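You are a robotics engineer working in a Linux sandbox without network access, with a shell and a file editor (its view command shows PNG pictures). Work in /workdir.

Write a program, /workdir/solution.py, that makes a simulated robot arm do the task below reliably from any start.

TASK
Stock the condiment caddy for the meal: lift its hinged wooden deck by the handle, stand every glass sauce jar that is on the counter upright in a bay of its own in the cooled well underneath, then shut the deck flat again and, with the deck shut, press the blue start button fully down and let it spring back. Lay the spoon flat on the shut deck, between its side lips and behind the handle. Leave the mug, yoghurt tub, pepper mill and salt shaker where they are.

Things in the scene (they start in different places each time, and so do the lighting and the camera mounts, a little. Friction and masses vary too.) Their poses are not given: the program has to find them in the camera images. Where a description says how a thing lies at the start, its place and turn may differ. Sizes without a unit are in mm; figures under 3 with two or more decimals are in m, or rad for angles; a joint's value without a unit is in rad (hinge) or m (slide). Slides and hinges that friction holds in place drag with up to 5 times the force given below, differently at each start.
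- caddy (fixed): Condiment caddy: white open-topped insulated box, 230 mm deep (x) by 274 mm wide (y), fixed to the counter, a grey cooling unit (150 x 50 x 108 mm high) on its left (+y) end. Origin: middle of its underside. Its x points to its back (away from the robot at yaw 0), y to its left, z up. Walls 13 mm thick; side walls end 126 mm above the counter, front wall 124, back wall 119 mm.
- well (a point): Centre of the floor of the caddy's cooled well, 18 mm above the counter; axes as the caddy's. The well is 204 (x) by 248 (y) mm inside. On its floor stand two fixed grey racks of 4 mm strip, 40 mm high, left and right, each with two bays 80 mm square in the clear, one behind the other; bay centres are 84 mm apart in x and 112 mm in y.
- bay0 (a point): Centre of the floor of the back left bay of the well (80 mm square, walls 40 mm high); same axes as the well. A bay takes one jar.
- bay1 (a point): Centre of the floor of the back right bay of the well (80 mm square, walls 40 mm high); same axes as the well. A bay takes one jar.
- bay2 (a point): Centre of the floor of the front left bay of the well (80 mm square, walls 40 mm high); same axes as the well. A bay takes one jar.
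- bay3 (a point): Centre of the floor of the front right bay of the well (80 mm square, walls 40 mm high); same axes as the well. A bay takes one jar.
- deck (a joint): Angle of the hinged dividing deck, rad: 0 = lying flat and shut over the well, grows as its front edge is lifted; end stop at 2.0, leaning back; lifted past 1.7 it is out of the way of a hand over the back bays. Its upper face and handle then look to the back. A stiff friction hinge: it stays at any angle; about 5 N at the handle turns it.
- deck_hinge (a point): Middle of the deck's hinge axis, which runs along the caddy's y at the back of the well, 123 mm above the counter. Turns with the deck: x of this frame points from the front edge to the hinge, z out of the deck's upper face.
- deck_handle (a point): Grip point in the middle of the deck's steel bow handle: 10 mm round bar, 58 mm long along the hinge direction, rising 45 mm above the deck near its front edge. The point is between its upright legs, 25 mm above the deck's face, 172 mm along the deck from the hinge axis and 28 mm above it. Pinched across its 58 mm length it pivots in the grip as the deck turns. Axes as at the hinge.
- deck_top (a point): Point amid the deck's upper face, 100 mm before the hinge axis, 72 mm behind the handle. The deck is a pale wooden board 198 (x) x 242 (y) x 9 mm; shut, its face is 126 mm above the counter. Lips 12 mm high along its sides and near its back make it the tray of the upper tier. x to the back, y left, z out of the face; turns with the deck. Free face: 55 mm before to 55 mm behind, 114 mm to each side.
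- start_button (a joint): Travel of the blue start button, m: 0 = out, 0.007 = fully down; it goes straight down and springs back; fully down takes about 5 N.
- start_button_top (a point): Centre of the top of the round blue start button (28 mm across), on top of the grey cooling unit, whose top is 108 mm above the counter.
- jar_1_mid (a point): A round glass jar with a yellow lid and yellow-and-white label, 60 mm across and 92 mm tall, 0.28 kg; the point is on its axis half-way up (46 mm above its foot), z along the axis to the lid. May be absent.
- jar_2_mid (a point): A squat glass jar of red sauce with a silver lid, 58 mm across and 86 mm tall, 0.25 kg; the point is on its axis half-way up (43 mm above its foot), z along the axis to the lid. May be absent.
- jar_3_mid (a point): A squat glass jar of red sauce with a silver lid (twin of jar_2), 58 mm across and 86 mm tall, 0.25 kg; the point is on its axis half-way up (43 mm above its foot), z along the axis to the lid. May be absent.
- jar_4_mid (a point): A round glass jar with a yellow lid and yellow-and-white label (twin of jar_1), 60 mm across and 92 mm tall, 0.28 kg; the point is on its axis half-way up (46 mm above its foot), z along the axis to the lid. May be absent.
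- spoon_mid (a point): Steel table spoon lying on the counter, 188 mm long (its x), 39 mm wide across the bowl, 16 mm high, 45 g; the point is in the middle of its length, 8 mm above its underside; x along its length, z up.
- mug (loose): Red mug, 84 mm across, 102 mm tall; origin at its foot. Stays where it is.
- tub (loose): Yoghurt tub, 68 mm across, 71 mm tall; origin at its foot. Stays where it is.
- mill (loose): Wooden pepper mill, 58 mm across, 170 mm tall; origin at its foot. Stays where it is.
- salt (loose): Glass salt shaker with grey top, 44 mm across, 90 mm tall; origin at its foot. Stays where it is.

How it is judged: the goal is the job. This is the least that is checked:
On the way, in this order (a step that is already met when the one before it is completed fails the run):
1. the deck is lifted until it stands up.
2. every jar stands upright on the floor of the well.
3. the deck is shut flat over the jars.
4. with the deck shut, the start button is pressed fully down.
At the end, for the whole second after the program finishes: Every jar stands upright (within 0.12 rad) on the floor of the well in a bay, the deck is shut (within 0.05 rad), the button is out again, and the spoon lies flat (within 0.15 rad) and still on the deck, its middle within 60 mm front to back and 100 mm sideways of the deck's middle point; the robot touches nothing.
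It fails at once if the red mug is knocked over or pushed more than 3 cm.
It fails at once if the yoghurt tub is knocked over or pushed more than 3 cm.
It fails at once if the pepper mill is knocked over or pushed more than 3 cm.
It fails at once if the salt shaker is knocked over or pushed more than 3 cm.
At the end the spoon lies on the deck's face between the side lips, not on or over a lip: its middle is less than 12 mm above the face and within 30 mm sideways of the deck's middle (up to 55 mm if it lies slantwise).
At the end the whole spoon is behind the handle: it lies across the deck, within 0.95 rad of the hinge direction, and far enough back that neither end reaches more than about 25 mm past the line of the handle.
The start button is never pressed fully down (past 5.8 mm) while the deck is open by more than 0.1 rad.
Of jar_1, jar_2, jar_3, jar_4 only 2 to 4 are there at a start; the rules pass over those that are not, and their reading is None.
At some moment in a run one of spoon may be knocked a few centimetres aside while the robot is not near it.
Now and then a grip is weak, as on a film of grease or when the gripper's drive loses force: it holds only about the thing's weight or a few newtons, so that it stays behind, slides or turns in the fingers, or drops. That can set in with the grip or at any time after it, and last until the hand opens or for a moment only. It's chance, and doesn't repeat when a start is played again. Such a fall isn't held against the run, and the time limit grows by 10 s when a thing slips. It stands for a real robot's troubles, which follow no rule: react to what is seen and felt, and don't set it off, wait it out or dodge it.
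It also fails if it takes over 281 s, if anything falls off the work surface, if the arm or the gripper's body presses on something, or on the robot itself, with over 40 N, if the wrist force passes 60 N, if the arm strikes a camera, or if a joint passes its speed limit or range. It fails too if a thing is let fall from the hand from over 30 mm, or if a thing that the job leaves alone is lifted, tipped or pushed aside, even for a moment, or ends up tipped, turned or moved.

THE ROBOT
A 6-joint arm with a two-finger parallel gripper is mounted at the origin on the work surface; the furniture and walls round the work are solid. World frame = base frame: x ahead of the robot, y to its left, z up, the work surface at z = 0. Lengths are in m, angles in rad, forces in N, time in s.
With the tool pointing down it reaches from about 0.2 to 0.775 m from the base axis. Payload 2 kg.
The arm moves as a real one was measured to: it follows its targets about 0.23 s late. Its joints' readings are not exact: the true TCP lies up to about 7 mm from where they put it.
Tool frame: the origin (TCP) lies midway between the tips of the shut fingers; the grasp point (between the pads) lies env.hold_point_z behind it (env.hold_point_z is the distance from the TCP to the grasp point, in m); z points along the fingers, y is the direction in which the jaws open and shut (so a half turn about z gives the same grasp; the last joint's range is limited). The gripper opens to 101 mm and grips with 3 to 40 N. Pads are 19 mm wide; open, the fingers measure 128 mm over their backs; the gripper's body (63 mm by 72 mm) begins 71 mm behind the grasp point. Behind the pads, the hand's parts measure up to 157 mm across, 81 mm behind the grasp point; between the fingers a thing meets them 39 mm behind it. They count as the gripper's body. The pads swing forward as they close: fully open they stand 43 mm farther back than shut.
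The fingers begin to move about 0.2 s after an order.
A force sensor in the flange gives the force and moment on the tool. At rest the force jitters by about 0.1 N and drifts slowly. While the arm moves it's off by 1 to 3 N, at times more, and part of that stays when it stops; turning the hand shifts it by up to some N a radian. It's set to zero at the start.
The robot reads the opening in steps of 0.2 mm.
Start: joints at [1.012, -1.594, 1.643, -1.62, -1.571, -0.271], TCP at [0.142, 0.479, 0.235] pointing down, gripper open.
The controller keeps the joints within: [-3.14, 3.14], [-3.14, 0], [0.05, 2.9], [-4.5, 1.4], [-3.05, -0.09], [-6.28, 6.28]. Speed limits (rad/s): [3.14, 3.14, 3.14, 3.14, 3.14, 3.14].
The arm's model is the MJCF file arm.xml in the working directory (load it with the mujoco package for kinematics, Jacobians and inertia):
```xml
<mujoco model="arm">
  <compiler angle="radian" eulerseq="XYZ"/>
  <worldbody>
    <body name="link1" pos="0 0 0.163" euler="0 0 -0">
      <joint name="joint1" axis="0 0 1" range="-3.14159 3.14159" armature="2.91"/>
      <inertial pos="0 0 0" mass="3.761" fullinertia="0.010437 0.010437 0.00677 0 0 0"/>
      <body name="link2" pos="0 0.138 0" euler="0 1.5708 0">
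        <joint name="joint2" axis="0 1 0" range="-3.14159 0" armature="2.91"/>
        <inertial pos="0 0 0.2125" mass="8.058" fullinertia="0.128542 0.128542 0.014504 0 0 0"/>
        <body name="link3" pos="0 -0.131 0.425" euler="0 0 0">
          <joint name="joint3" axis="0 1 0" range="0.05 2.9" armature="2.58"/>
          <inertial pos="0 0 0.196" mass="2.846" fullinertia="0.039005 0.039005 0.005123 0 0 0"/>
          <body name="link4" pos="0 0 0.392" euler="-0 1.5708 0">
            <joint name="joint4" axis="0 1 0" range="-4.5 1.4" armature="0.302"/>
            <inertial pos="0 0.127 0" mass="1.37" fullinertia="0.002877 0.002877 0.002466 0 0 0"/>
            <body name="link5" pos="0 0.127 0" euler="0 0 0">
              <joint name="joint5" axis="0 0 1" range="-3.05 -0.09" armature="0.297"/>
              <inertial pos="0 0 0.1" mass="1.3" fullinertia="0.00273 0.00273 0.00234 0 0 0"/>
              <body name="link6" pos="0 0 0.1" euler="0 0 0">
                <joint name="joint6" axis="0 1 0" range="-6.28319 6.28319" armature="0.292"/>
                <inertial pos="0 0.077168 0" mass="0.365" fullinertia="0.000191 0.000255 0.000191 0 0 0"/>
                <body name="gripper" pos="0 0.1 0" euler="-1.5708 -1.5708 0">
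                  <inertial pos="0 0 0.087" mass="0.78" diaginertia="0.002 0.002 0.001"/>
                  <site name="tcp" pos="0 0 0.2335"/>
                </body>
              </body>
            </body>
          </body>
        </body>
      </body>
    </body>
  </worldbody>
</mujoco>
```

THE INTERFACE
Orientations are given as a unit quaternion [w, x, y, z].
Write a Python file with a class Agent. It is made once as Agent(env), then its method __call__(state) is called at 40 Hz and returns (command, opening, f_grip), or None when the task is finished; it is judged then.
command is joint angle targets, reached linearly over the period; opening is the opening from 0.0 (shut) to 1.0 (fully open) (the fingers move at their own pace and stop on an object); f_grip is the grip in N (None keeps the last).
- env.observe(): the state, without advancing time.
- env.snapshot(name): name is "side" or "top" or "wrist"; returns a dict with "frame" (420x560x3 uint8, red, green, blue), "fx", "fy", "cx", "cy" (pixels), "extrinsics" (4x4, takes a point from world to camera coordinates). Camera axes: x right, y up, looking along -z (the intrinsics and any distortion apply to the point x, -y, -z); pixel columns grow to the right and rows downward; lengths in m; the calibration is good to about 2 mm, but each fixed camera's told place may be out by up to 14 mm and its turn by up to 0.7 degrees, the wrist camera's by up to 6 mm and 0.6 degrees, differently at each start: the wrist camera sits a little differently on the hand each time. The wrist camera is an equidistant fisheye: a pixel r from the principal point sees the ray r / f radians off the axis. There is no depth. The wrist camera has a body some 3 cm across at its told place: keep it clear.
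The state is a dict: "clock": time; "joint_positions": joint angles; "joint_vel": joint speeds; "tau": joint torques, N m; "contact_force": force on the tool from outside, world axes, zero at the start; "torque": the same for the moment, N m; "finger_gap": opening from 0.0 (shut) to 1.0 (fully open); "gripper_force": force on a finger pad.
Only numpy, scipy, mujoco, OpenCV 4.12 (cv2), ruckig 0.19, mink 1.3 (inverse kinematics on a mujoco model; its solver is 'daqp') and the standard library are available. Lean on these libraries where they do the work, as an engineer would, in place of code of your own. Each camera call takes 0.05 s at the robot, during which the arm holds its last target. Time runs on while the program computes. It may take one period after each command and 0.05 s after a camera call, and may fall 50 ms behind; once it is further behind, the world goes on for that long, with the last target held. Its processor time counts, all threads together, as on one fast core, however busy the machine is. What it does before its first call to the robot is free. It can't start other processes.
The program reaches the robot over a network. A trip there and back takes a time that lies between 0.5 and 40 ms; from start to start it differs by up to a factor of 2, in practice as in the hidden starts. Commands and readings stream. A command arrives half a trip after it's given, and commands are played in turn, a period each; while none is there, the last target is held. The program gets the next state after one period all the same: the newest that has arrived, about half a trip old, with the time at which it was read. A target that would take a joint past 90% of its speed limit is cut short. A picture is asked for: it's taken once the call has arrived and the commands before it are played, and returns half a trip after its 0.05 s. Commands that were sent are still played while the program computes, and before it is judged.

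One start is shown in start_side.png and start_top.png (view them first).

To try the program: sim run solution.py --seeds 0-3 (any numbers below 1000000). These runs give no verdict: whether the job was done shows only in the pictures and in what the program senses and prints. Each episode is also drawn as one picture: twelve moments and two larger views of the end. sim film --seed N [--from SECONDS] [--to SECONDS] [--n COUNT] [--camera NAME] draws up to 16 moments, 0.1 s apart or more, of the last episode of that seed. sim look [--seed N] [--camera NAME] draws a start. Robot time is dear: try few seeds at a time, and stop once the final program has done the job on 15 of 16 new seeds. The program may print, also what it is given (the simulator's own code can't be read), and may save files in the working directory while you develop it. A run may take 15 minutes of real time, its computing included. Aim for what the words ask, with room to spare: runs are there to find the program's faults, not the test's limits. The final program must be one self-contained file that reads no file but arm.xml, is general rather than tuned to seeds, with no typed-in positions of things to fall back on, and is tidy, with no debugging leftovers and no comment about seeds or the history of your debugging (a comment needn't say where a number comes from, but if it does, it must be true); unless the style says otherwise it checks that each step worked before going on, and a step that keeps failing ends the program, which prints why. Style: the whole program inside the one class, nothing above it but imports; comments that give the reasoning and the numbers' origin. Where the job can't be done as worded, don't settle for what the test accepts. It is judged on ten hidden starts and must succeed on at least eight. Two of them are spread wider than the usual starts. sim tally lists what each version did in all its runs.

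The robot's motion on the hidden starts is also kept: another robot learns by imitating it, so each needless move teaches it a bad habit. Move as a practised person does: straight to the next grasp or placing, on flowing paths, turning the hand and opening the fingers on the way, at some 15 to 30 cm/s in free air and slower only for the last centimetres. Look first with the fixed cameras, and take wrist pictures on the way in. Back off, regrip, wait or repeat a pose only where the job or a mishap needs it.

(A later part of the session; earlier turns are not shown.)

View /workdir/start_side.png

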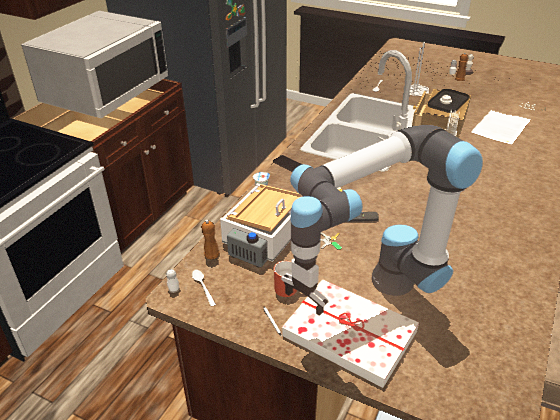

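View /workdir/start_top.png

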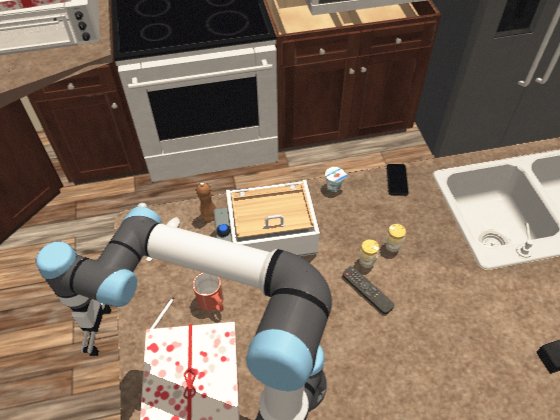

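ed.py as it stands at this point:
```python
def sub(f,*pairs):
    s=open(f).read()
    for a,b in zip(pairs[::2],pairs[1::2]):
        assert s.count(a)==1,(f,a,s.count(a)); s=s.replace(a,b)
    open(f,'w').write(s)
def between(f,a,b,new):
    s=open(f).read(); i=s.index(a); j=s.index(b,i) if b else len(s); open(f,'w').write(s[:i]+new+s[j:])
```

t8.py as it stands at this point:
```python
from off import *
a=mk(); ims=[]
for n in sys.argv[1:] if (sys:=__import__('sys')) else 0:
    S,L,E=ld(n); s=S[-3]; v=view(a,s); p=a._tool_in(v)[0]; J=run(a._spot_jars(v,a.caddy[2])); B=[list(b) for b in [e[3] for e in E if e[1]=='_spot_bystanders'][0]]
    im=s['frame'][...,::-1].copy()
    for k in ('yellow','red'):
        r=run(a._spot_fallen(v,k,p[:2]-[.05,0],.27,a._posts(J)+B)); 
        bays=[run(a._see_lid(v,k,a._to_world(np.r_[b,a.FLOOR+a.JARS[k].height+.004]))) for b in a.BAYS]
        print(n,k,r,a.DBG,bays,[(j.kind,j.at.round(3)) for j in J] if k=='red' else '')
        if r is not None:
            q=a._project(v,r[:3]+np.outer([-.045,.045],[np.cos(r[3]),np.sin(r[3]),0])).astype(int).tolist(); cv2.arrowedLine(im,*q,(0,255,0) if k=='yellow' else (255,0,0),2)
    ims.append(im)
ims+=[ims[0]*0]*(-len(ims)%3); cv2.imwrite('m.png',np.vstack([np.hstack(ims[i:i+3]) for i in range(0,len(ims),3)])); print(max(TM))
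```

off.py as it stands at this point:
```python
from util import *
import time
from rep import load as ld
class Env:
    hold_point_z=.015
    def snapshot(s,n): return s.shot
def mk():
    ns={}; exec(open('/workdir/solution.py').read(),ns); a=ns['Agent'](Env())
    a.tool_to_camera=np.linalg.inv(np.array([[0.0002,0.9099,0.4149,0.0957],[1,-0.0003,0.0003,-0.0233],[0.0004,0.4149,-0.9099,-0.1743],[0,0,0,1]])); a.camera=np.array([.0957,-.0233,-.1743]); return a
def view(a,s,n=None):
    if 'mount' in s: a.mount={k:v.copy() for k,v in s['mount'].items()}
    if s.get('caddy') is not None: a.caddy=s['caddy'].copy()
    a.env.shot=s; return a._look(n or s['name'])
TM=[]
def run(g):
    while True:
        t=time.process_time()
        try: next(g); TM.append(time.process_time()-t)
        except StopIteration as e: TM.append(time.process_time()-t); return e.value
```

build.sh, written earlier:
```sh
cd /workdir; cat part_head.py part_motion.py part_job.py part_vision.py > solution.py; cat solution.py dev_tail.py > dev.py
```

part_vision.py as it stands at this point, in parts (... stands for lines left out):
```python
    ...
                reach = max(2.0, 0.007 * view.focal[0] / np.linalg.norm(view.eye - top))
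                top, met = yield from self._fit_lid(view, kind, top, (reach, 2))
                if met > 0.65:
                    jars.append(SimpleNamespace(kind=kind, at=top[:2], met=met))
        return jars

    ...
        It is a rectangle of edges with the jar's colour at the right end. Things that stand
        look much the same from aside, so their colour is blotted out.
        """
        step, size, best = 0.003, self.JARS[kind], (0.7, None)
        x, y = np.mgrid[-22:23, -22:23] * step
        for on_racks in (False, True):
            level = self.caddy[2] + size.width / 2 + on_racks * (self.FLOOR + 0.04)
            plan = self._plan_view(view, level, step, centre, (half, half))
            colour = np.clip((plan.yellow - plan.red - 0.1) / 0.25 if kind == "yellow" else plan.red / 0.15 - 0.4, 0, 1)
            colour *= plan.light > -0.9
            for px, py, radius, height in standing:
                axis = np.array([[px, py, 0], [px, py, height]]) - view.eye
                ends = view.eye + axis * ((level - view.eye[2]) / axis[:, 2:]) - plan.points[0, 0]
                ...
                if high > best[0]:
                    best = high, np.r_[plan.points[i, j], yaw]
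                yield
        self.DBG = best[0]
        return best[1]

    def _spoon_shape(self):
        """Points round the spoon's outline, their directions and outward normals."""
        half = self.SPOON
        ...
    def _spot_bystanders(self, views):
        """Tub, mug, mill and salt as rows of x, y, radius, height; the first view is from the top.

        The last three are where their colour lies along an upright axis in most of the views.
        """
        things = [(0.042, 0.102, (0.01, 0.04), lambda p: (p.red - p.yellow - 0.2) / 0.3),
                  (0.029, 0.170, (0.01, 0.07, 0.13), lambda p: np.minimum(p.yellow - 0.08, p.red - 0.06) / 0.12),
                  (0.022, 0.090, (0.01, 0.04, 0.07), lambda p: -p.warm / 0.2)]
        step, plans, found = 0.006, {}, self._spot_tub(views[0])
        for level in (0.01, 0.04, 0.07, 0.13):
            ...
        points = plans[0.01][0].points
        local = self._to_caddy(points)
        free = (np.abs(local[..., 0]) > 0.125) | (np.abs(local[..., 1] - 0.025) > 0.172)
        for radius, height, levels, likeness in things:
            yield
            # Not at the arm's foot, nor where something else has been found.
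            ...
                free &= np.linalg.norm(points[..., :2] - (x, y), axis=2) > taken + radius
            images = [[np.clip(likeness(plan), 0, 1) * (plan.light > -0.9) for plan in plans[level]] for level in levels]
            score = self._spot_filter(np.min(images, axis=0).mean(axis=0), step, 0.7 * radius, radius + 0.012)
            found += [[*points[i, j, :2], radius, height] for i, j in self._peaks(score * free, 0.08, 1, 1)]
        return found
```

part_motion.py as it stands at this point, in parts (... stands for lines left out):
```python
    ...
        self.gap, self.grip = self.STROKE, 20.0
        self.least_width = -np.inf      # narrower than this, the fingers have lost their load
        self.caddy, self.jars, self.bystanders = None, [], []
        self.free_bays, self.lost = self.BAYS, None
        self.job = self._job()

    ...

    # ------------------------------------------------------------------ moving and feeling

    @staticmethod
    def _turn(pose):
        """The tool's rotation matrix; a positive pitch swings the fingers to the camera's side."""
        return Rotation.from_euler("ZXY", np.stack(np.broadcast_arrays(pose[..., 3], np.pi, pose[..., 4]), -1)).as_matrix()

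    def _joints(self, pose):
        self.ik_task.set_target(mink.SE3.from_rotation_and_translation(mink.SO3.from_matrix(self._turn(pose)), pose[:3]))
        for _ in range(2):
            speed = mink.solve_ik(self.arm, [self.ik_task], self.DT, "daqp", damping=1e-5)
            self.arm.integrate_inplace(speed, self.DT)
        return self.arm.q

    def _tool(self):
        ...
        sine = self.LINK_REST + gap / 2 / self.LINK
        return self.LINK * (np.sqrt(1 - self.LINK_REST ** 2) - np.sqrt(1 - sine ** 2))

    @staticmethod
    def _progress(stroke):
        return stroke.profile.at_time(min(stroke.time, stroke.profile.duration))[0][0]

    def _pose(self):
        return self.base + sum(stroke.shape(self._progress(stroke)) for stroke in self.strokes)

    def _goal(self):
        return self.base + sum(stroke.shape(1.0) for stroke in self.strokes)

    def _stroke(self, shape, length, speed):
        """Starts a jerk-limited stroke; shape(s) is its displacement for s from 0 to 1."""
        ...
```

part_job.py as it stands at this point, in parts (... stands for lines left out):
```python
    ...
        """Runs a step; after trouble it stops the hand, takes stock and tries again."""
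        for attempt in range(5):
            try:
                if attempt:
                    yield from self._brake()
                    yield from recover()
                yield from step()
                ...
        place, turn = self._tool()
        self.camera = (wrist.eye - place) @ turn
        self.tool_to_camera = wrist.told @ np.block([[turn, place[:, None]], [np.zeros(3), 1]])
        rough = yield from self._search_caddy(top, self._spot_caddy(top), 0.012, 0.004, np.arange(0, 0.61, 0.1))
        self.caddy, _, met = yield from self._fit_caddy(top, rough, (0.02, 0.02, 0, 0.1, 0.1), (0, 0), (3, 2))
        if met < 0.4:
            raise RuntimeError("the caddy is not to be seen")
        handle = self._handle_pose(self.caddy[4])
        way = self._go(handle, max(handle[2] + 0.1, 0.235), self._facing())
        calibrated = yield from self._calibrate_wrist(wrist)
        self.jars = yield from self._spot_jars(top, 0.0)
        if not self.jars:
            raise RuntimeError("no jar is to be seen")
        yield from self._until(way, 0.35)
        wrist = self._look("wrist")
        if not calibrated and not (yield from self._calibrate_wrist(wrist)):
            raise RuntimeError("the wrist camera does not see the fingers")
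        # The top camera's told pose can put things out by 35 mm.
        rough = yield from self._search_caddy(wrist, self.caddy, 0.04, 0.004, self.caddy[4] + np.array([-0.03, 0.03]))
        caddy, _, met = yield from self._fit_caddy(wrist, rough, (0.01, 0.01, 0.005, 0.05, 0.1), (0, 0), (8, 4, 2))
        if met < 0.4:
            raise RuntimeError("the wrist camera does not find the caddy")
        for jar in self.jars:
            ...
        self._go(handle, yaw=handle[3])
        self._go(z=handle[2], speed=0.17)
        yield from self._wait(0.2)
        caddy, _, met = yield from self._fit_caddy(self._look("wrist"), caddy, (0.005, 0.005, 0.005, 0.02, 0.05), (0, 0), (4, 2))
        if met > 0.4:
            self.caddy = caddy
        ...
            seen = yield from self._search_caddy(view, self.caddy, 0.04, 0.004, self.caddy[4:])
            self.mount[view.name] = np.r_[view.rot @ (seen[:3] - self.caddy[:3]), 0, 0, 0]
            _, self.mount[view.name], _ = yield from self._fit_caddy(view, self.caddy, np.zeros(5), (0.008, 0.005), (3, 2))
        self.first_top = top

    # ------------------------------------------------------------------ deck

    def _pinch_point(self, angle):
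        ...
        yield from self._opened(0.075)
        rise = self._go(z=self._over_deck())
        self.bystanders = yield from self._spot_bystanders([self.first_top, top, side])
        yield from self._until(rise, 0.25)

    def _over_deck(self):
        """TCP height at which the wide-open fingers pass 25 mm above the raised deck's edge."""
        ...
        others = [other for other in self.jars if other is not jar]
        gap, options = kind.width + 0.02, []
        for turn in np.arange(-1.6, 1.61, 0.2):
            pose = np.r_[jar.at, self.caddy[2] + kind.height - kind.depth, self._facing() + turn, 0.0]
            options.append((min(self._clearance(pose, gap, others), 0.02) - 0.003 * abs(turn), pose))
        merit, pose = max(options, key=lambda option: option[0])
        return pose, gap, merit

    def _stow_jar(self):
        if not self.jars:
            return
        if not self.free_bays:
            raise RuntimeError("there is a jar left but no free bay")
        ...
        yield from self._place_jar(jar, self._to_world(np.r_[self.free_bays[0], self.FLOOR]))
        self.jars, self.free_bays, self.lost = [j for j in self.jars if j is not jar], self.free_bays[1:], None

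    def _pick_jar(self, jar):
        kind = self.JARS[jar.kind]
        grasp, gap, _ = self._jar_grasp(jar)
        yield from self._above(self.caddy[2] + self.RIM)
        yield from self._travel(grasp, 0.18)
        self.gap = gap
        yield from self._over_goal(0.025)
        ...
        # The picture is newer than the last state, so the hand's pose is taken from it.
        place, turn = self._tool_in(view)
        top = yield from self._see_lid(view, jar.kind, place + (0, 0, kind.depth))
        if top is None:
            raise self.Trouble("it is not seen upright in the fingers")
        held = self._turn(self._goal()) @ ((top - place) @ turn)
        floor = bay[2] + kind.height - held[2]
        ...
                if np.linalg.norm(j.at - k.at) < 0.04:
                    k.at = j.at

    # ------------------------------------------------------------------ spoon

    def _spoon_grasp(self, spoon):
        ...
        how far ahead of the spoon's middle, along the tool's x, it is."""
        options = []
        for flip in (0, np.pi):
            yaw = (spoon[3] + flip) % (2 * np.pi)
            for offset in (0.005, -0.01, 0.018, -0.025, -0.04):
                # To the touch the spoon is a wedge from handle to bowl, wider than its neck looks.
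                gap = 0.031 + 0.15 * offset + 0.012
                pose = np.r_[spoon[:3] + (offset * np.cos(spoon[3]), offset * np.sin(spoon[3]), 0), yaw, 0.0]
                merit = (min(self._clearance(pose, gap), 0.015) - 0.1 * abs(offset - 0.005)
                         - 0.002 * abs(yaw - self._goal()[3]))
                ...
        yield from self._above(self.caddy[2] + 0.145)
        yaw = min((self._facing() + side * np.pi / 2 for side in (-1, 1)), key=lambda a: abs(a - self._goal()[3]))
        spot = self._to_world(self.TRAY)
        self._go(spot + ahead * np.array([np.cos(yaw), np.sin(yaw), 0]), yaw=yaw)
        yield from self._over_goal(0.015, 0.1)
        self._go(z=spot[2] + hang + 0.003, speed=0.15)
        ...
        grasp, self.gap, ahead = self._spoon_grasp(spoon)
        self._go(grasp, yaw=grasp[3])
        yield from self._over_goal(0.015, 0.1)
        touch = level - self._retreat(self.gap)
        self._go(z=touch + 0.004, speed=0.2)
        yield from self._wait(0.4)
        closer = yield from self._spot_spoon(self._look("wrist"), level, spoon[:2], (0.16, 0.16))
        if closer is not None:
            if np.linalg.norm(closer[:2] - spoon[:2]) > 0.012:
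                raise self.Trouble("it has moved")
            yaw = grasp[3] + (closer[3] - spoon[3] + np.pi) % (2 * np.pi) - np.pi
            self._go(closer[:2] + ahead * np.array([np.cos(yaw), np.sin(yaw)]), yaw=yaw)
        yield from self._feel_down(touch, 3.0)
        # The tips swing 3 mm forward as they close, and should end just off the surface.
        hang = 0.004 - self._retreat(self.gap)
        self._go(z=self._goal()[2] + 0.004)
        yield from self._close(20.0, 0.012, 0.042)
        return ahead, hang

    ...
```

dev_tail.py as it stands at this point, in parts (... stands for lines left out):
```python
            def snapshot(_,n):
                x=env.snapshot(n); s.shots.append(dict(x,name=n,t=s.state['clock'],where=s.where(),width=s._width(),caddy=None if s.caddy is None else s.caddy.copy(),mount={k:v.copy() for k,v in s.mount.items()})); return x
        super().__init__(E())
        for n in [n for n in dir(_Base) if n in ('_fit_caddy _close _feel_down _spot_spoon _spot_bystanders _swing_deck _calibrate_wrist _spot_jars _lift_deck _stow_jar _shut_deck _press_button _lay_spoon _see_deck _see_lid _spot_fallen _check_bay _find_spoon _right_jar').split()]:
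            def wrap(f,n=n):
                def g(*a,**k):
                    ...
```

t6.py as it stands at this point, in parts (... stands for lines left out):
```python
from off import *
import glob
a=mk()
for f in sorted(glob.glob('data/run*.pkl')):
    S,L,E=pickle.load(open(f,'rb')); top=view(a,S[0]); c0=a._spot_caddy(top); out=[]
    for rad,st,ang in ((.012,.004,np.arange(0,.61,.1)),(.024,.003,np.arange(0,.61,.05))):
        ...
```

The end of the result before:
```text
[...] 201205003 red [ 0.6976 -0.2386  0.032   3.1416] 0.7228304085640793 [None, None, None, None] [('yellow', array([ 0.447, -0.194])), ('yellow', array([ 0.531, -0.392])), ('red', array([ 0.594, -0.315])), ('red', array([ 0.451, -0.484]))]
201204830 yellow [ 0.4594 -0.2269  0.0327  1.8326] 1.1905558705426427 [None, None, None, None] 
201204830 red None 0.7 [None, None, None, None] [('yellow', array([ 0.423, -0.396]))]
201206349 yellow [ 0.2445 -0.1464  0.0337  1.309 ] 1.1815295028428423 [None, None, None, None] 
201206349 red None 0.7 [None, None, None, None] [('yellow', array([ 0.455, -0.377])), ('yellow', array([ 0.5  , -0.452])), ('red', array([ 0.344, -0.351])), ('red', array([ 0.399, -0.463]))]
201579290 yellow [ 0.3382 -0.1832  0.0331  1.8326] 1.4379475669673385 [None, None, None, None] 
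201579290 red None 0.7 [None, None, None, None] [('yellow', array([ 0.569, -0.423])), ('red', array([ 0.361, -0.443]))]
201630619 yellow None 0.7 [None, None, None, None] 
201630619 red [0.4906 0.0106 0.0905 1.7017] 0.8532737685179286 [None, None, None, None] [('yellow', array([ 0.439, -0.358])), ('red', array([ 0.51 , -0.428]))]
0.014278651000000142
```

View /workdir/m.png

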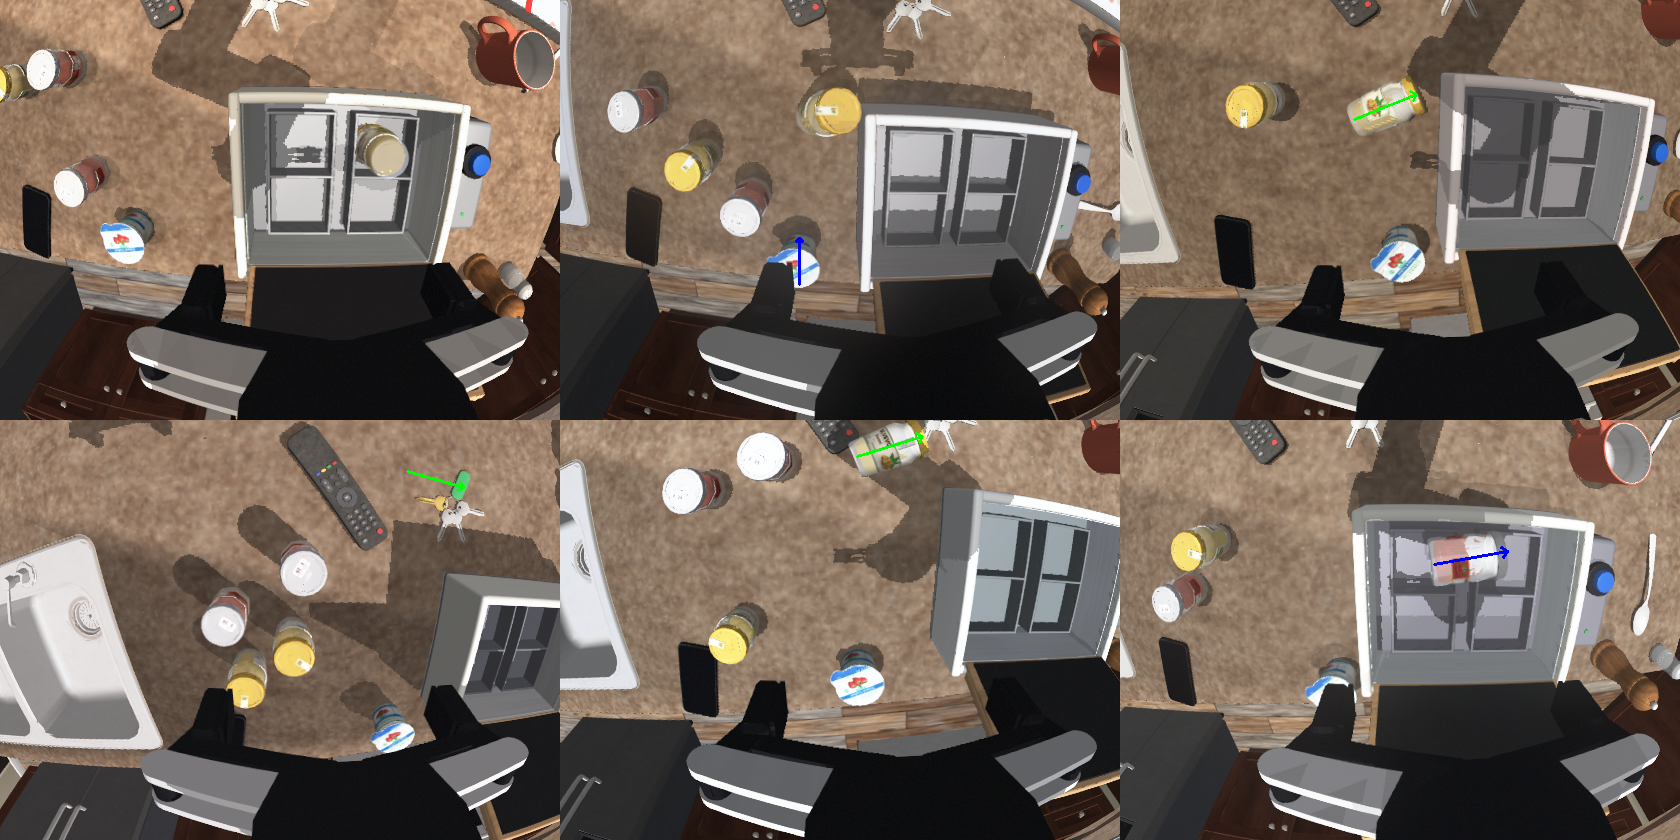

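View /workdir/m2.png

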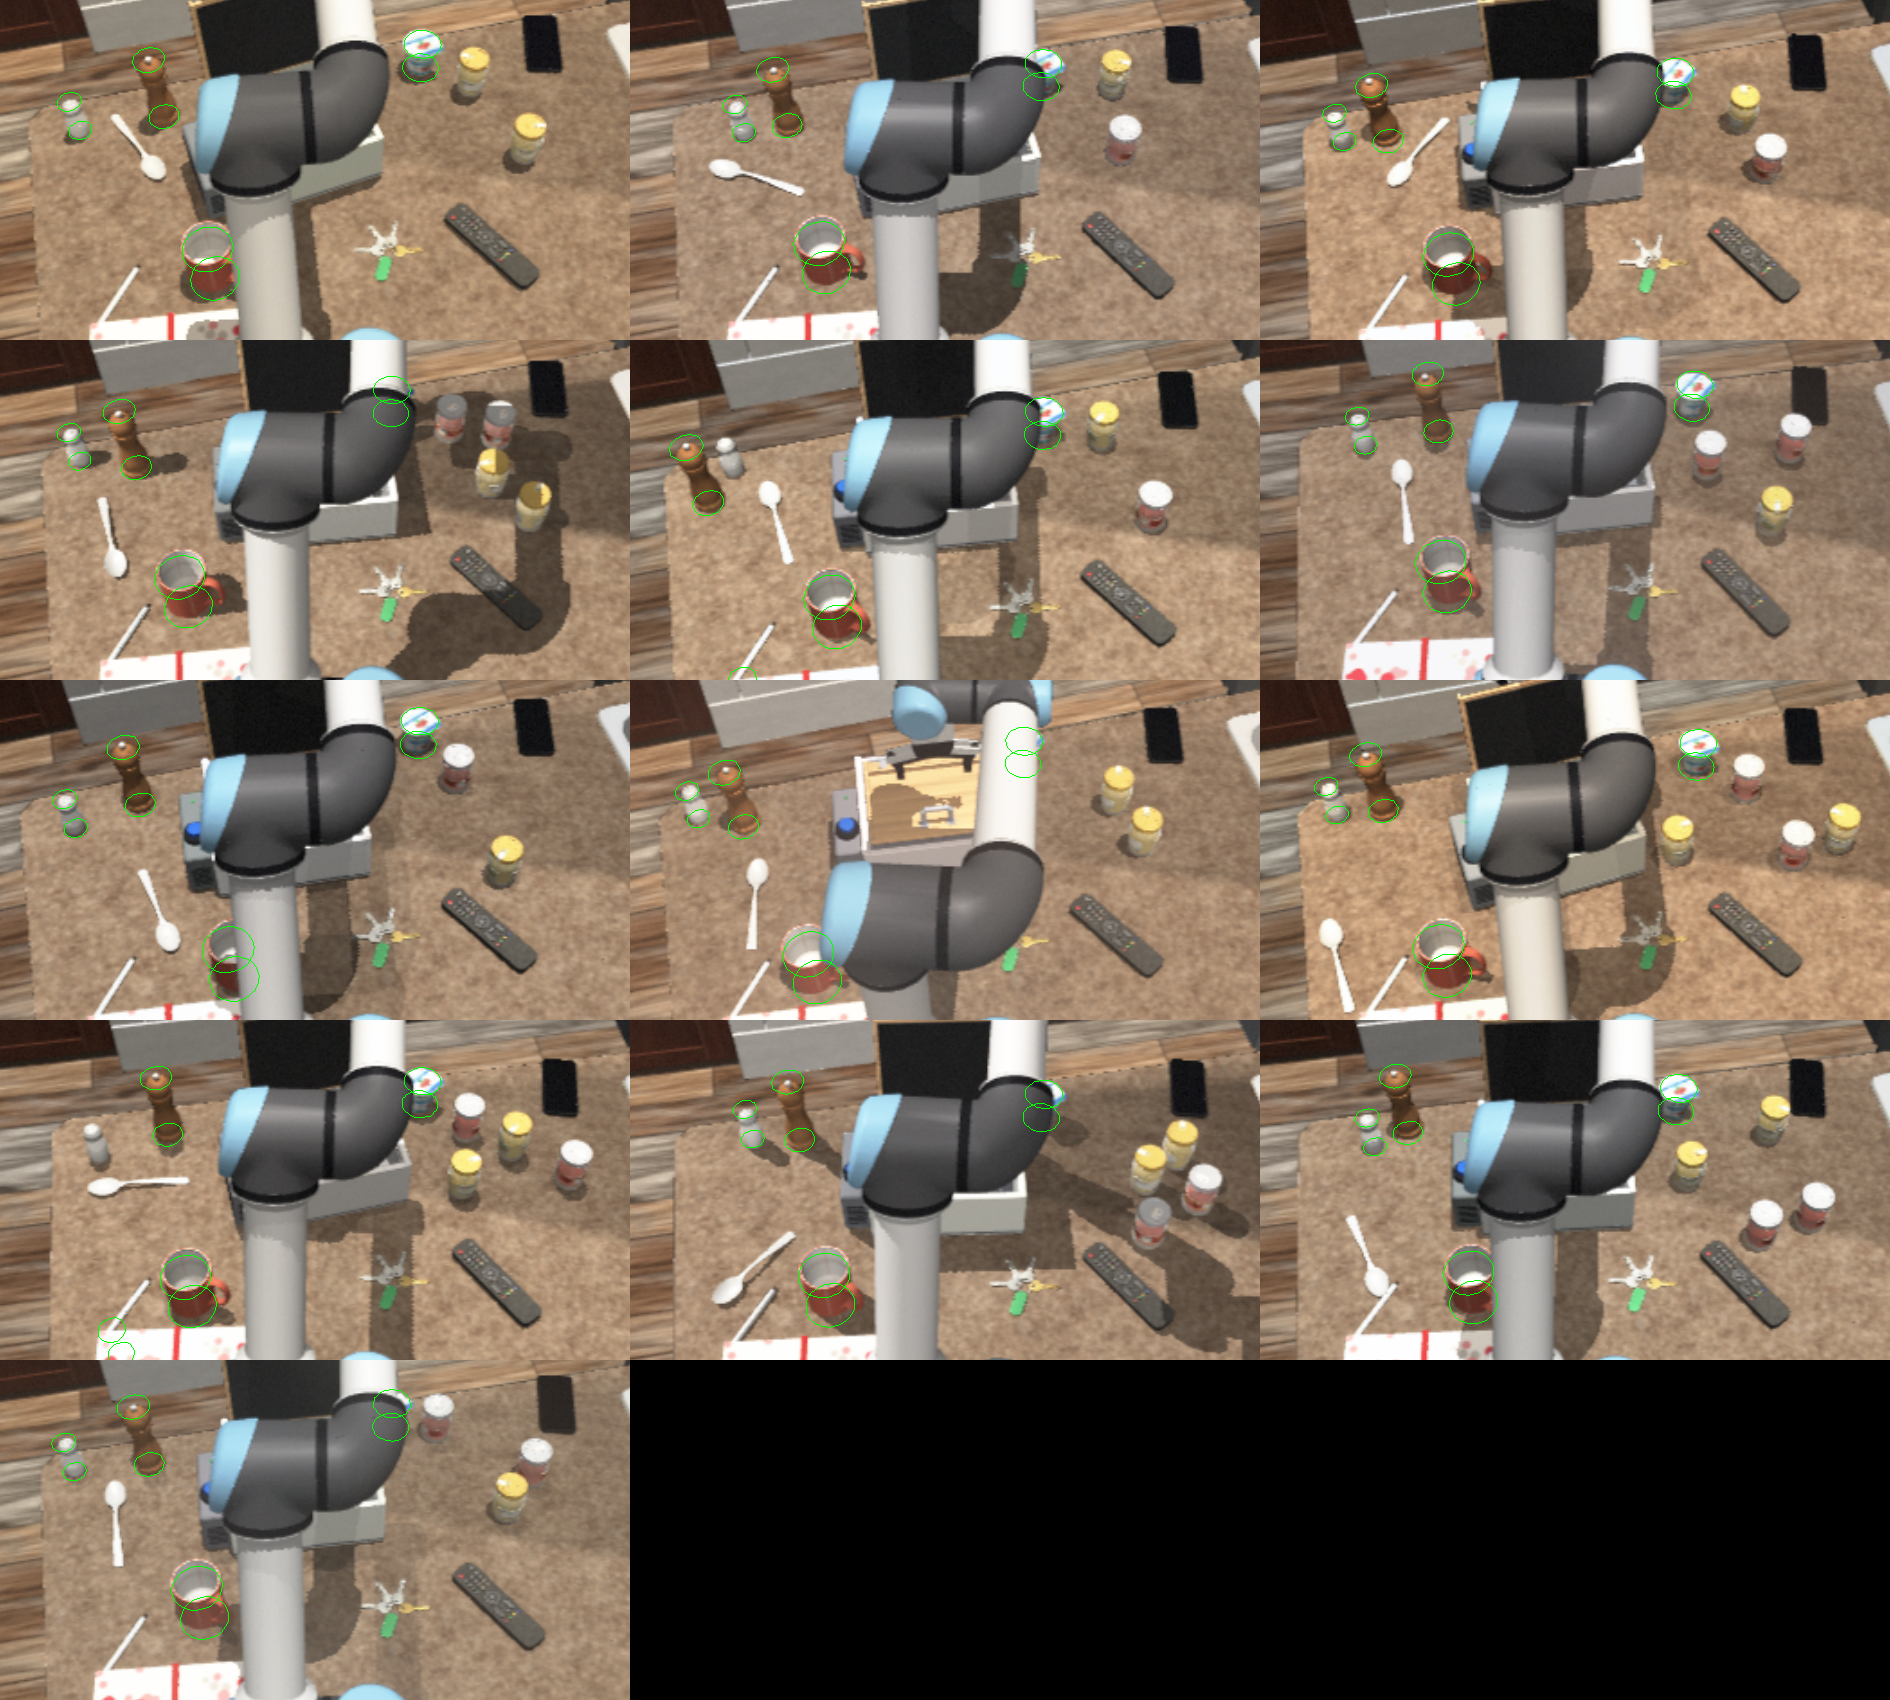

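```bash
cd /workdir; python - <<'E'
from ed import *
sub('part_vision.py','''            colour = np.clip((plan.yellow - plan.red - 0.1) / 0.25 if kind == "yellow" else plan.red / 0.15 - 0.4, 0, 1)
            colour *= plan.light > -0.9
''','''            hue = plan.yellow - plan.red
            colour = np.clip((hue - 0.1) / 0.25 if kind == "yellow" else (-hue - 0.08) / 0.12, 0, 1)
            colour *= (plan.light > -0.9) & (plan.red > -0.35) & (plan.yellow > -0.35)     # not black, green or blue
''','        self.DBG = best[0]\n','','(0.7, None)\n        x, y = np.mgrid[-22','(0.8, None)\n        x, y = np.mgrid[-22',
'''for i, j in self._peaks(score * free, 0.08, 1, 1)]''','''for i, j in self._peaks(score * free, 0.08, 10, count)]''',
'for radius, height, levels, likeness in things','for radius, height, count, levels, likeness in things',
'0.102, (0.01','0.102, 1, (0.01','0.170, (0.01','0.170, 1, (0.01','0.090, (0.01','0.090, 2, (0.01',
'''        The last three are where their colour lies along an upright axis in most of the views.
''','''        The last three are where their colour lies along an upright axis in most of the views.
        Other pale things can pass for the salt, so its two best places are both avoided.
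''','    def _spoon_shape','''    def _free_spot(self):
        """A bare place on the counter, and the bearing from it in which a low hand has room."""
        step = 0.01
        plan = self._plan_view(self.first_top, 0.0, step, (0.3, 0.0), (0.6, 0.9))
        bare = (np.abs(plan.yellow) < 0.1) & (np.abs(plan.red) < 0.1)
        for x, y, radius, _ in self._posts(self.jars):
            bare &= np.linalg.norm(plan.points[..., :2] - (x, y), axis=2) > radius
        room = step * cv2.distanceTransform(cv2.medianBlur(bare.astype(np.uint8), 3), cv2.DIST_L2, 3)
        options = []
        for bearing in np.arange(-1.4, 1.41, 0.1):
            for reach, slant in ((r, s) for r in (0.34, 0.38, 0.42) for s in (-0.6, 0, 0.6)):
                spot, back = reach * self._heading(bearing), bearing + slant
                line = spot + np.linspace(0, 0.32, 9)[:, None] * self._heading(back) - plan.points[0, 0]
                clear = np.nan_to_num(self._sample(room, line[:, 1::-1] / step)).min()
                options.append((min(clear, 0.1) - 0.05 * np.linalg.norm(spot - self._goal()[:3]), spot, back))
        return max(options, key=lambda option: option[0])[1:]

    def _spoon_shape''')
sub('part_motion.py','    def _joints','''    @staticmethod
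    def _heading(yaw):
        return np.array([np.cos(yaw), np.sin(yaw), 0.0])

    @staticmethod
    def _wrap(yaw, place):
        """The yaw, give or take a full turn, that keeps the last joint inside its 2 pi at a place."""
        most = np.arctan2(place[1], place[0]) + 5.6
        return most - (most - yaw) % (2 * np.pi)

    def _joints''','self.free_bays, self.lost = self.BAYS, None','self.free_bays, self.wanted, self.retrying = list(self.BAYS), None, False')
sub('part_job.py','''                if attempt:
''','''                self.retrying = attempt > 0
                if self.retrying:
''','''        caddy, _, met = yield from self._fit_caddy(self._look("wrist"), caddy, (0.005''','''        wrist = self._look("wrist")
        caddy, _, met = yield from self._fit_caddy(wrist, caddy, (0.005''',
'''        self.first_top = top
''','''        self.first_top = top
        self.glimpsed = yield from self._spot_jars(wrist, self.caddy[2])     # the arm may have hidden one
''','''        yield from self._until(rise, 0.25)
''','''        self.jars += self._new_jars(self.glimpsed, self.jars)
        yield from self._until(rise, 0.25)
''','0.012, 0.004, np.arange(0, 0.61, 0.1)','0.016, 0.004, np.arange(0, 0.61, 0.1)',
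'''        if met < 0.4:
            raise RuntimeError("the wrist''','''        if met < 0.3:
            raise RuntimeError("the wrist''',
'''        if not self.jars:
            raise RuntimeError("no jar is to be seen")
''','','''self.caddy[2] + kind.height - kind.depth, self._facing() + turn, 0.0]
            options.append((min(self._clearance(pose, gap, others), 0.02) - 0.003 * abs(turn), pose))''','''self.caddy[2] + kind.height - kind.depth, self._wrap(self._facing() + turn, jar.at), 0.0]
            room = min(self._clearance(pose, gap, others), 0.02)
            options.append((room - 0.003 * abs(pose[3] - self._facing()), pose))''',
'yaw = (spoon[3] + flip) % (2 * np.pi)','yaw = self._wrap(spoon[3] + flip, spoon)',
'(offset * np.cos(spoon[3]), offset * np.sin(spoon[3]), 0)','offset * self._heading(spoon[3])',
'ahead * np.array([np.cos(yaw), np.sin(yaw), 0])','ahead * self._heading(yaw)','closer[:2] + ahead * np.array([np.cos(yaw), np.sin(yaw)])','closer[:3] + ahead * self._heading(yaw)',
'''        self._go(z=touch + 0.004, speed=0.2)
''','''        # The tips swing 3 mm forward as they close, and should end just off the surface.
        hang = 0.0045 - self._retreat(self.gap)
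        self._go(z=level + hang, speed=0.2)
''','        touch = level - self._retreat(self.gap)\n','','''        yield from self._feel_down(touch, 3.0)
        # The tips swing 3 mm forward as they close, and should end just off the surface.
        hang = 0.004 - self._retreat(self.gap)
        self._go(z=self._goal()[2] + 0.004)
''','''        # The surface's height is known from the caddy; only after a miss is it felt for.
        if (yield from self._feel_down(level + hang, 3.0, 0.012 if self.retrying else 0.0)) is not None:
            self._go(z=self._goal()[2] + 0.004)
''')
between('part_job.py','    def _stow_jar','    def _pick_jar','''    def _new_jars(self, seen, known):
        """Those of some sighted jars that stand on the counter where nothing is known to be."""
        taken = self.bystanders + self._posts(known)
        return [jar for jar in seen if not self._over_box(np.r_[jar.at, 0])
                and all(np.linalg.norm(jar.at - post[:2]) > post[2] + 0.02 for post in taken)]

    def _stow_jar(self):
        if not self.jars:
            return
        if not self.free_bays:
            raise RuntimeError("there is a jar left but no free bay")
        # Nearest to the caddy first, so that none is carried over the others, unless it is hemmed in.
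        jar = max(self.jars, key=lambda j: self._jar_grasp(j)[2] - 0.03 * np.linalg.norm(j.at - self.caddy[:2]))
        self.wanted = jar
        yield from self._pick_jar(jar)
        jar.handled = True
        bay = self.free_bays[0]
        yield from self._place_jar(jar, self._to_world(np.r_[bay, self.FLOOR]))
        self._strike_off(jar, bay)
        if not self.jars and self.free_bays:
            self.jars = self._new_jars((yield from self._spot_jars(self._look("top"), self.caddy[2])), [])

    def _strike_off(self, jar, bay):
        self.jars = [other for other in self.jars if other is not jar]
        self.free_bays = [other for other in self.free_bays if other != bay]

''')
between('part_job.py','        if top is None:\n            raise self.Trouble("it is not seen upright','    # ------------------------------------------------------------------ spoon','''        held = np.array([0, 0, kind.depth]) if top is None else self._turn(self._goal()) @ ((top - place) @ turn)
        floor = bay[2] + kind.height - held[2]
        self._go(bay - held)
        yield from self._until(fall, 0.25)
        # A jar that has turned in the fingers has its foot out along the hand's x.
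        for shift in (0.0, 0.012, -0.012):
            self._go(bay - held + shift * self._heading(self._facing()))
            if shift:
                yield from self._arrive()
            self._go(z=floor + 0.002, speed=0.08 if top is not None and not shift else 0.03)
            height = yield from self._feel_down(floor, 4.0, 0.012)
            if height is None or height < floor + 0.025:
                break
            print("The jar met the rack.")
            yield from self._until(self._go(z=height + 0.008))
        width = self._width()
        self._open(width + 0.012)
        yield from self._opened(width + 0.003)
        self._go(z=0.18 if len(self.jars) > 1 else self._over_deck())
        if not (yield from self._stands_in(self._look("wrist"), jar.kind, bay)):
            raise self.Trouble("it is not seen standing there")

    def _stands_in(self, view, kind, bay):
        """Whether a lid is where that of a jar upright on a bay's floor must be; the bay leaves 11 mm."""
        expected = bay + (0, 0, self.JARS[kind].height)
        top = yield from self._see_lid(view, kind, expected + (0, 0, 0.004))
        return top is not None and np.hypot(*(top - expected)[:2]) < 0.018 and abs(top[2] - expected[2]) < 0.008

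    def _refind_jars(self):
        """Finds the jar that was missed or lost, wherever it has come to rest."""
        jar = self.wanted
        self._open(0.07)
        yield from self._opened(0.066)
        yield from self._until(self._go(z=max(self._goal()[2], 0.18)))
        self.gap = self.STROKE
        yield from self._wait(self.LAG)
        # Most often it has just stayed behind, and there is no need to go higher.
        if (yield from self._account_for(jar, self._look("wrist"))):
            return
        yield from self._until(self._go(z=self._over_deck()), 0.2)
        lost_at = self._goal()[:3]
        for vantage in (lost_at, self._to_world(np.array([0.02, 0, 0])), lost_at * (0.65, 1, 1)):
            yield from self._until(self._go(vantage, yaw=self._facing()))
            yield from self._wait(0.5)
            view = self._look("wrist")
            if (yield from self._account_for(jar, view)):
                return
            fallen = yield from self._spot_fallen(view, jar.kind, vantage[:2] - (0.05, 0), 0.27, self._standing(jar))
            if fallen is not None:
                yield from self._right_jar(jar, fallen)
                return
        if jar.handled:
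            raise RuntimeError("a dropped jar is neither upright nor flat on its side within sight")
        print("A closer look shows no jar there.")
        self._strike_off(jar, None)

    def _standing(self, but):
        """Posts for all that stands on the counter or in the bays, except one jar."""
        filled = [[*self._to_world(np.r_[bay, 0])[:2], 0.03, 0.11] for bay in self.BAYS if bay not in self.free_bays]
        return self.bystanders + self._posts([jar for jar in self.jars if jar is not but]) + filled

    def _account_for(self, jar, view):
        """Looks for a jar upright on the counter or in a free bay, and notes where it is."""
        seen = yield from self._spot_jars(view, self.caddy[2])
        for new in self._new_jars(seen, [other for other in self.jars if other is not jar]):
            if new.kind == jar.kind:
                jar.at = new.at
                return True
        for bay in self.free_bays:
            if (yield from self._stands_in(view, jar.kind, self._to_world(np.r_[bay, self.FLOOR]))):
                self._strike_off(jar, bay)
                return True
        return False

    def _right_jar(self, jar, fallen):
        """Picks up a jar that lies on its side and stands it on a bare part of the counter."""
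        kind, others = self.JARS[jar.kind], [other for other in self.jars if other is not jar]
        gap, ahead = kind.width + 0.016, self.env.hold_point_z + self._retreat(kind.width)
        # The camera goes at the lid's end, to come out on top when the hand is tipped.
        yield from self._until(self._go(fallen, yaw=self._wrap(fallen[3], fallen)))
        yield from self._wait(self.LAG)
        fallen = yield from self._spot_fallen(self._look("wrist"), jar.kind, fallen[:2], 0.11, self._standing(jar))
        if fallen is None:
            raise self.Trouble("the fallen jar has rolled on")
        grasps = [np.r_[fallen[:3] + slide * self._heading(fallen[3]) - (0, 0, ahead), self._wrap(fallen[3], fallen), 0.0]
                  for slide in (0.0, -0.012)]
        grasp = max(grasps, key=lambda pose: min(self._clearance(pose, gap, others), 0.008))
        if self._clearance(grasp, gap, others) < -0.003:
            raise RuntimeError("a fallen jar lies where the hand has no room")
        self.gap = gap
        yield from self._until(self._go(grasp, yaw=grasp[3]), 0.1)
        yield from self._until(self._go(z=grasp[2] + 0.075), 0.2)
        self._go(z=grasp[2], speed=0.025)       # slowly: what it lies on is not known
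        if (yield from self._feel_down(grasp[2], 5.0, 0.0)) is not None:
            self._go(z=self._goal()[2] + 0.012)
        yield from self._close(30.0, 0.045, kind.width + 0.008)
        yield from self._until(self._go(z=0.24), 0.2)
        # Tipped by 1.3 rad the hand still clears the counter, and the jar is set down 0.27 rad
        # from upright, half of what it rights itself from.
        pitch, (spot, back) = 1.3, self._free_spot()
        foot = kind.height / 2 * np.sin(pitch) + kind.width / 2 * np.cos(pitch)
        self._go(spot, yaw=self._wrap(back + np.pi, spot), speed=0.2)
        yield from self._over_goal(0.05, 0.3)
        yield from self._until(self._go(pitch=pitch, speed=0.2), 0.4)
        touch = self.caddy[2] + foot - ahead * np.cos(pitch)
        self._go(z=touch + 0.02, speed=0.15)
        yield from self._feel_down(touch, 4.0, 0.02)
        self._open(gap + 0.015)
        yield from self._opened(gap + 0.01)
        jar.at = (spot + 0.04 * self._heading(back))[:2]
        yield from self._until(self._go(spot + 0.07 * self._heading(back), touch + 0.03, speed=0.15), 0.25)
        yield from self._until(self._go(z=0.2), 0.3)
        yield from self._until(self._go(jar.at, pitch=0.0))
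        yield from self._wait(self.LAG)
        if not (yield from self._account_for(jar, self._look("wrist"))):
            raise self.Trouble("the fallen jar did not stay upright")

''')
sub('part_vision.py','at=top[:2], met=met)','at=top[:2], handled=False)')
sub('part_job.py','''        self.wanted = jar
        yield from self._pick''','''        self.wanted = jar
        yield from self._pick''','''        yield from self._above(self.caddy[2] + self.RIM)
        yield from self._travel(grasp, 0.18)''','''        yield from self._above(self.caddy[2] + self.RIM)
        yield from self._travel(grasp, 0.18)''')
sub('dev_tail.py','_check_bay','_free_spotX')
E
sh build.sh; sed -i 's/a.DBG,//' t8.py; python t8.py 201204922 201205003 201204830 201206349 201579290 201630619 | cut -c1-80; cat > t9.py <<'E'
from off import *
import glob
from types import SimpleNamespace as NS
a=mk(); a.base=np.array([.45,-.2,.24,3,0])
for f in sorted(glob.glob('data/run*.pkl'))[1:]:
    S,L,E=pickle.load(open(f,'rb')); i=[k for k,s in enumerate(S) if s['name']=='top' and k>2 and 'HOOK' not in s['where']][0]
    j=[k for k in range(i-1,i+2) if S[k]['name']=='side'][0]
    V=[view(a,dict(S[0],mount=S[i]['mount'])),view(a,S[i]),view(a,S[j])]; a.first_top=V[0]; a.jars=run(a._spot_jars(V[0],.003)); a.bystanders=run(a._spot_bystanders(V))
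    out=[]
    for s in [S[4]]+[s for s in S[3:] if s['name']=='top' and 'HOOK' not in s['where']]:
        J=run(a._spot_jars(view(a,s),.003)); out.append((len(J),[(j.kind,j.at) for j in a._new_jars(J,a.jars)]))
    print(f[8:],len(a.jars),out,a._free_spot(),[round(float(a._clearance(*a._jar_grasp(j)[:2],[o for o in a.jars if o is not j])),3) for j in a.jars], [ (round(float(a._clearance(*a._spoon_grasp(e[3])[:2])),3)) for e in E if e[1]=='_spot_spoon'][2:3])
E
python t9.py
```

```text
201204922 yellow None [None, None, None, None] 
201204922 red None [None, None, array([0.4922, 0.0686, 0.0736]), None] [('red', 
201205003 yellow None [None, None, None, None] 
201205003 red None [None, None, None, None] [('yellow', array([ 0.447, -0.194]))
201204830 yellow [ 0.4594 -0.2269  0.0327  1.8326] [None, None, None, None] 
201204830 red None [None, None, None, None] [('yellow', array([ 0.423, -0.396]))
201206349 yellow [ 0.2385 -0.1434  0.0337  5.8905] [None, None, None, None] 
201206349 red None [None, None, None, None] [('yellow', array([ 0.455, -0.377]))
201579290 yellow [ 0.3382 -0.1832  0.0331  1.8326] [None, None, None, None] 
201579290 red None [None, None, None, None] [('yellow', array([ 0.569, -0.423]))
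201630619 yellow None [None, None, None, None] 
201630619 red [0.4936 0.0016 0.0905 1.5708] [None, None, None, None] [('yellow',
0.015024932000000213
196948966.pkl 2 [(1, []), (2, []), (0, [])] (array([ 0.0578, -0.3351,  0.    ]), np.float64(-1.4)) [0.141, 0.141] [0.02]
199246232.pkl 2 [(2, []), (2, []), (0, [])] (array([ 0.0578, -0.3351,  0.    ]), np.float64(-1.4)) [0.114, 0.109] [0.043]
199246299.pkl 2 [(2, []), (2, []), (0, [])] (array([ 0.0578, -0.3351,  0.    ]), np.float64(-1.4)) [0.08, 0.075] [0.019]
199246445.pkl 4 [(2, []), (4, []), (0, [])] (array([ 0.0578, -0.3351,  0.    ]), np.float64(-1.4)) [0.042, 0.042, 0.025, 0.025] [0.068]
199247680.pkl 2 [(2, []), (2, []), (0, [])] (array([ 0.0578, -0.3351,  0.    ]), np.float64(-1.4)) [0.125, 0.151] [0.063]
199724906.pkl 3 [(1, []), (3, []), (0, [])] (array([ 0.0909, -0.3276,  0.    ]), np.float64(-1.9)) [0.11, 0.089, 0.06] [0.092]
199742648.pkl 2 [(1, []), (2, []), (0, [])] (array([ 0.0578, -0.3351,  0.    ]), np.float64(-1.4)) [0.168, 0.065] [0.054]
201204830.pkl 2 [(2, []), (2, []), (2, []), (1, []), (1, [])] (array([ 0.0578, -0.3351,  0.    ]), np.float64(-1.4)) [0.062, 0.062] []
201204922.pkl 4 [(2, []), (4, []), (3, []), (3, [])] (array([ 0.0578, -0.3351,  0.    ]), np.float64(-1.4)) [0.021, 0.024, 0.028, 0.051] []
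201205003.pkl 4 [(3, []), (4, []), (2, []), (2, [])] (array([ 0.0578, -0.3351,  0.    ]), np.float64(-1.4)) [0.041, 0.032, 0.047, 0.024] []
201206349.pkl 4 [(3, []), (4, []), (2, []), (2, [])] (array([ 0.0578, -0.3351,  0.    ]), np.float64(-1.4)) [0.027, 0.02, 0.02, 0.049] []
201579290.pkl 4 [(2, []), (4, []), (3, []), (3, [])] (array([ 0.0578, -0.3351,  0.    ]), np.float64(-1.4)) [0.048, 0.122, 0.023, 0.023] []
201630619.pkl 3 [(2, []), (3, []), (2, []), (2, [])] (array([ 0.0578, -0.3351,  0.    ]), np.float64(-1.4)) [0.036, 0.031, 0.025] []
```

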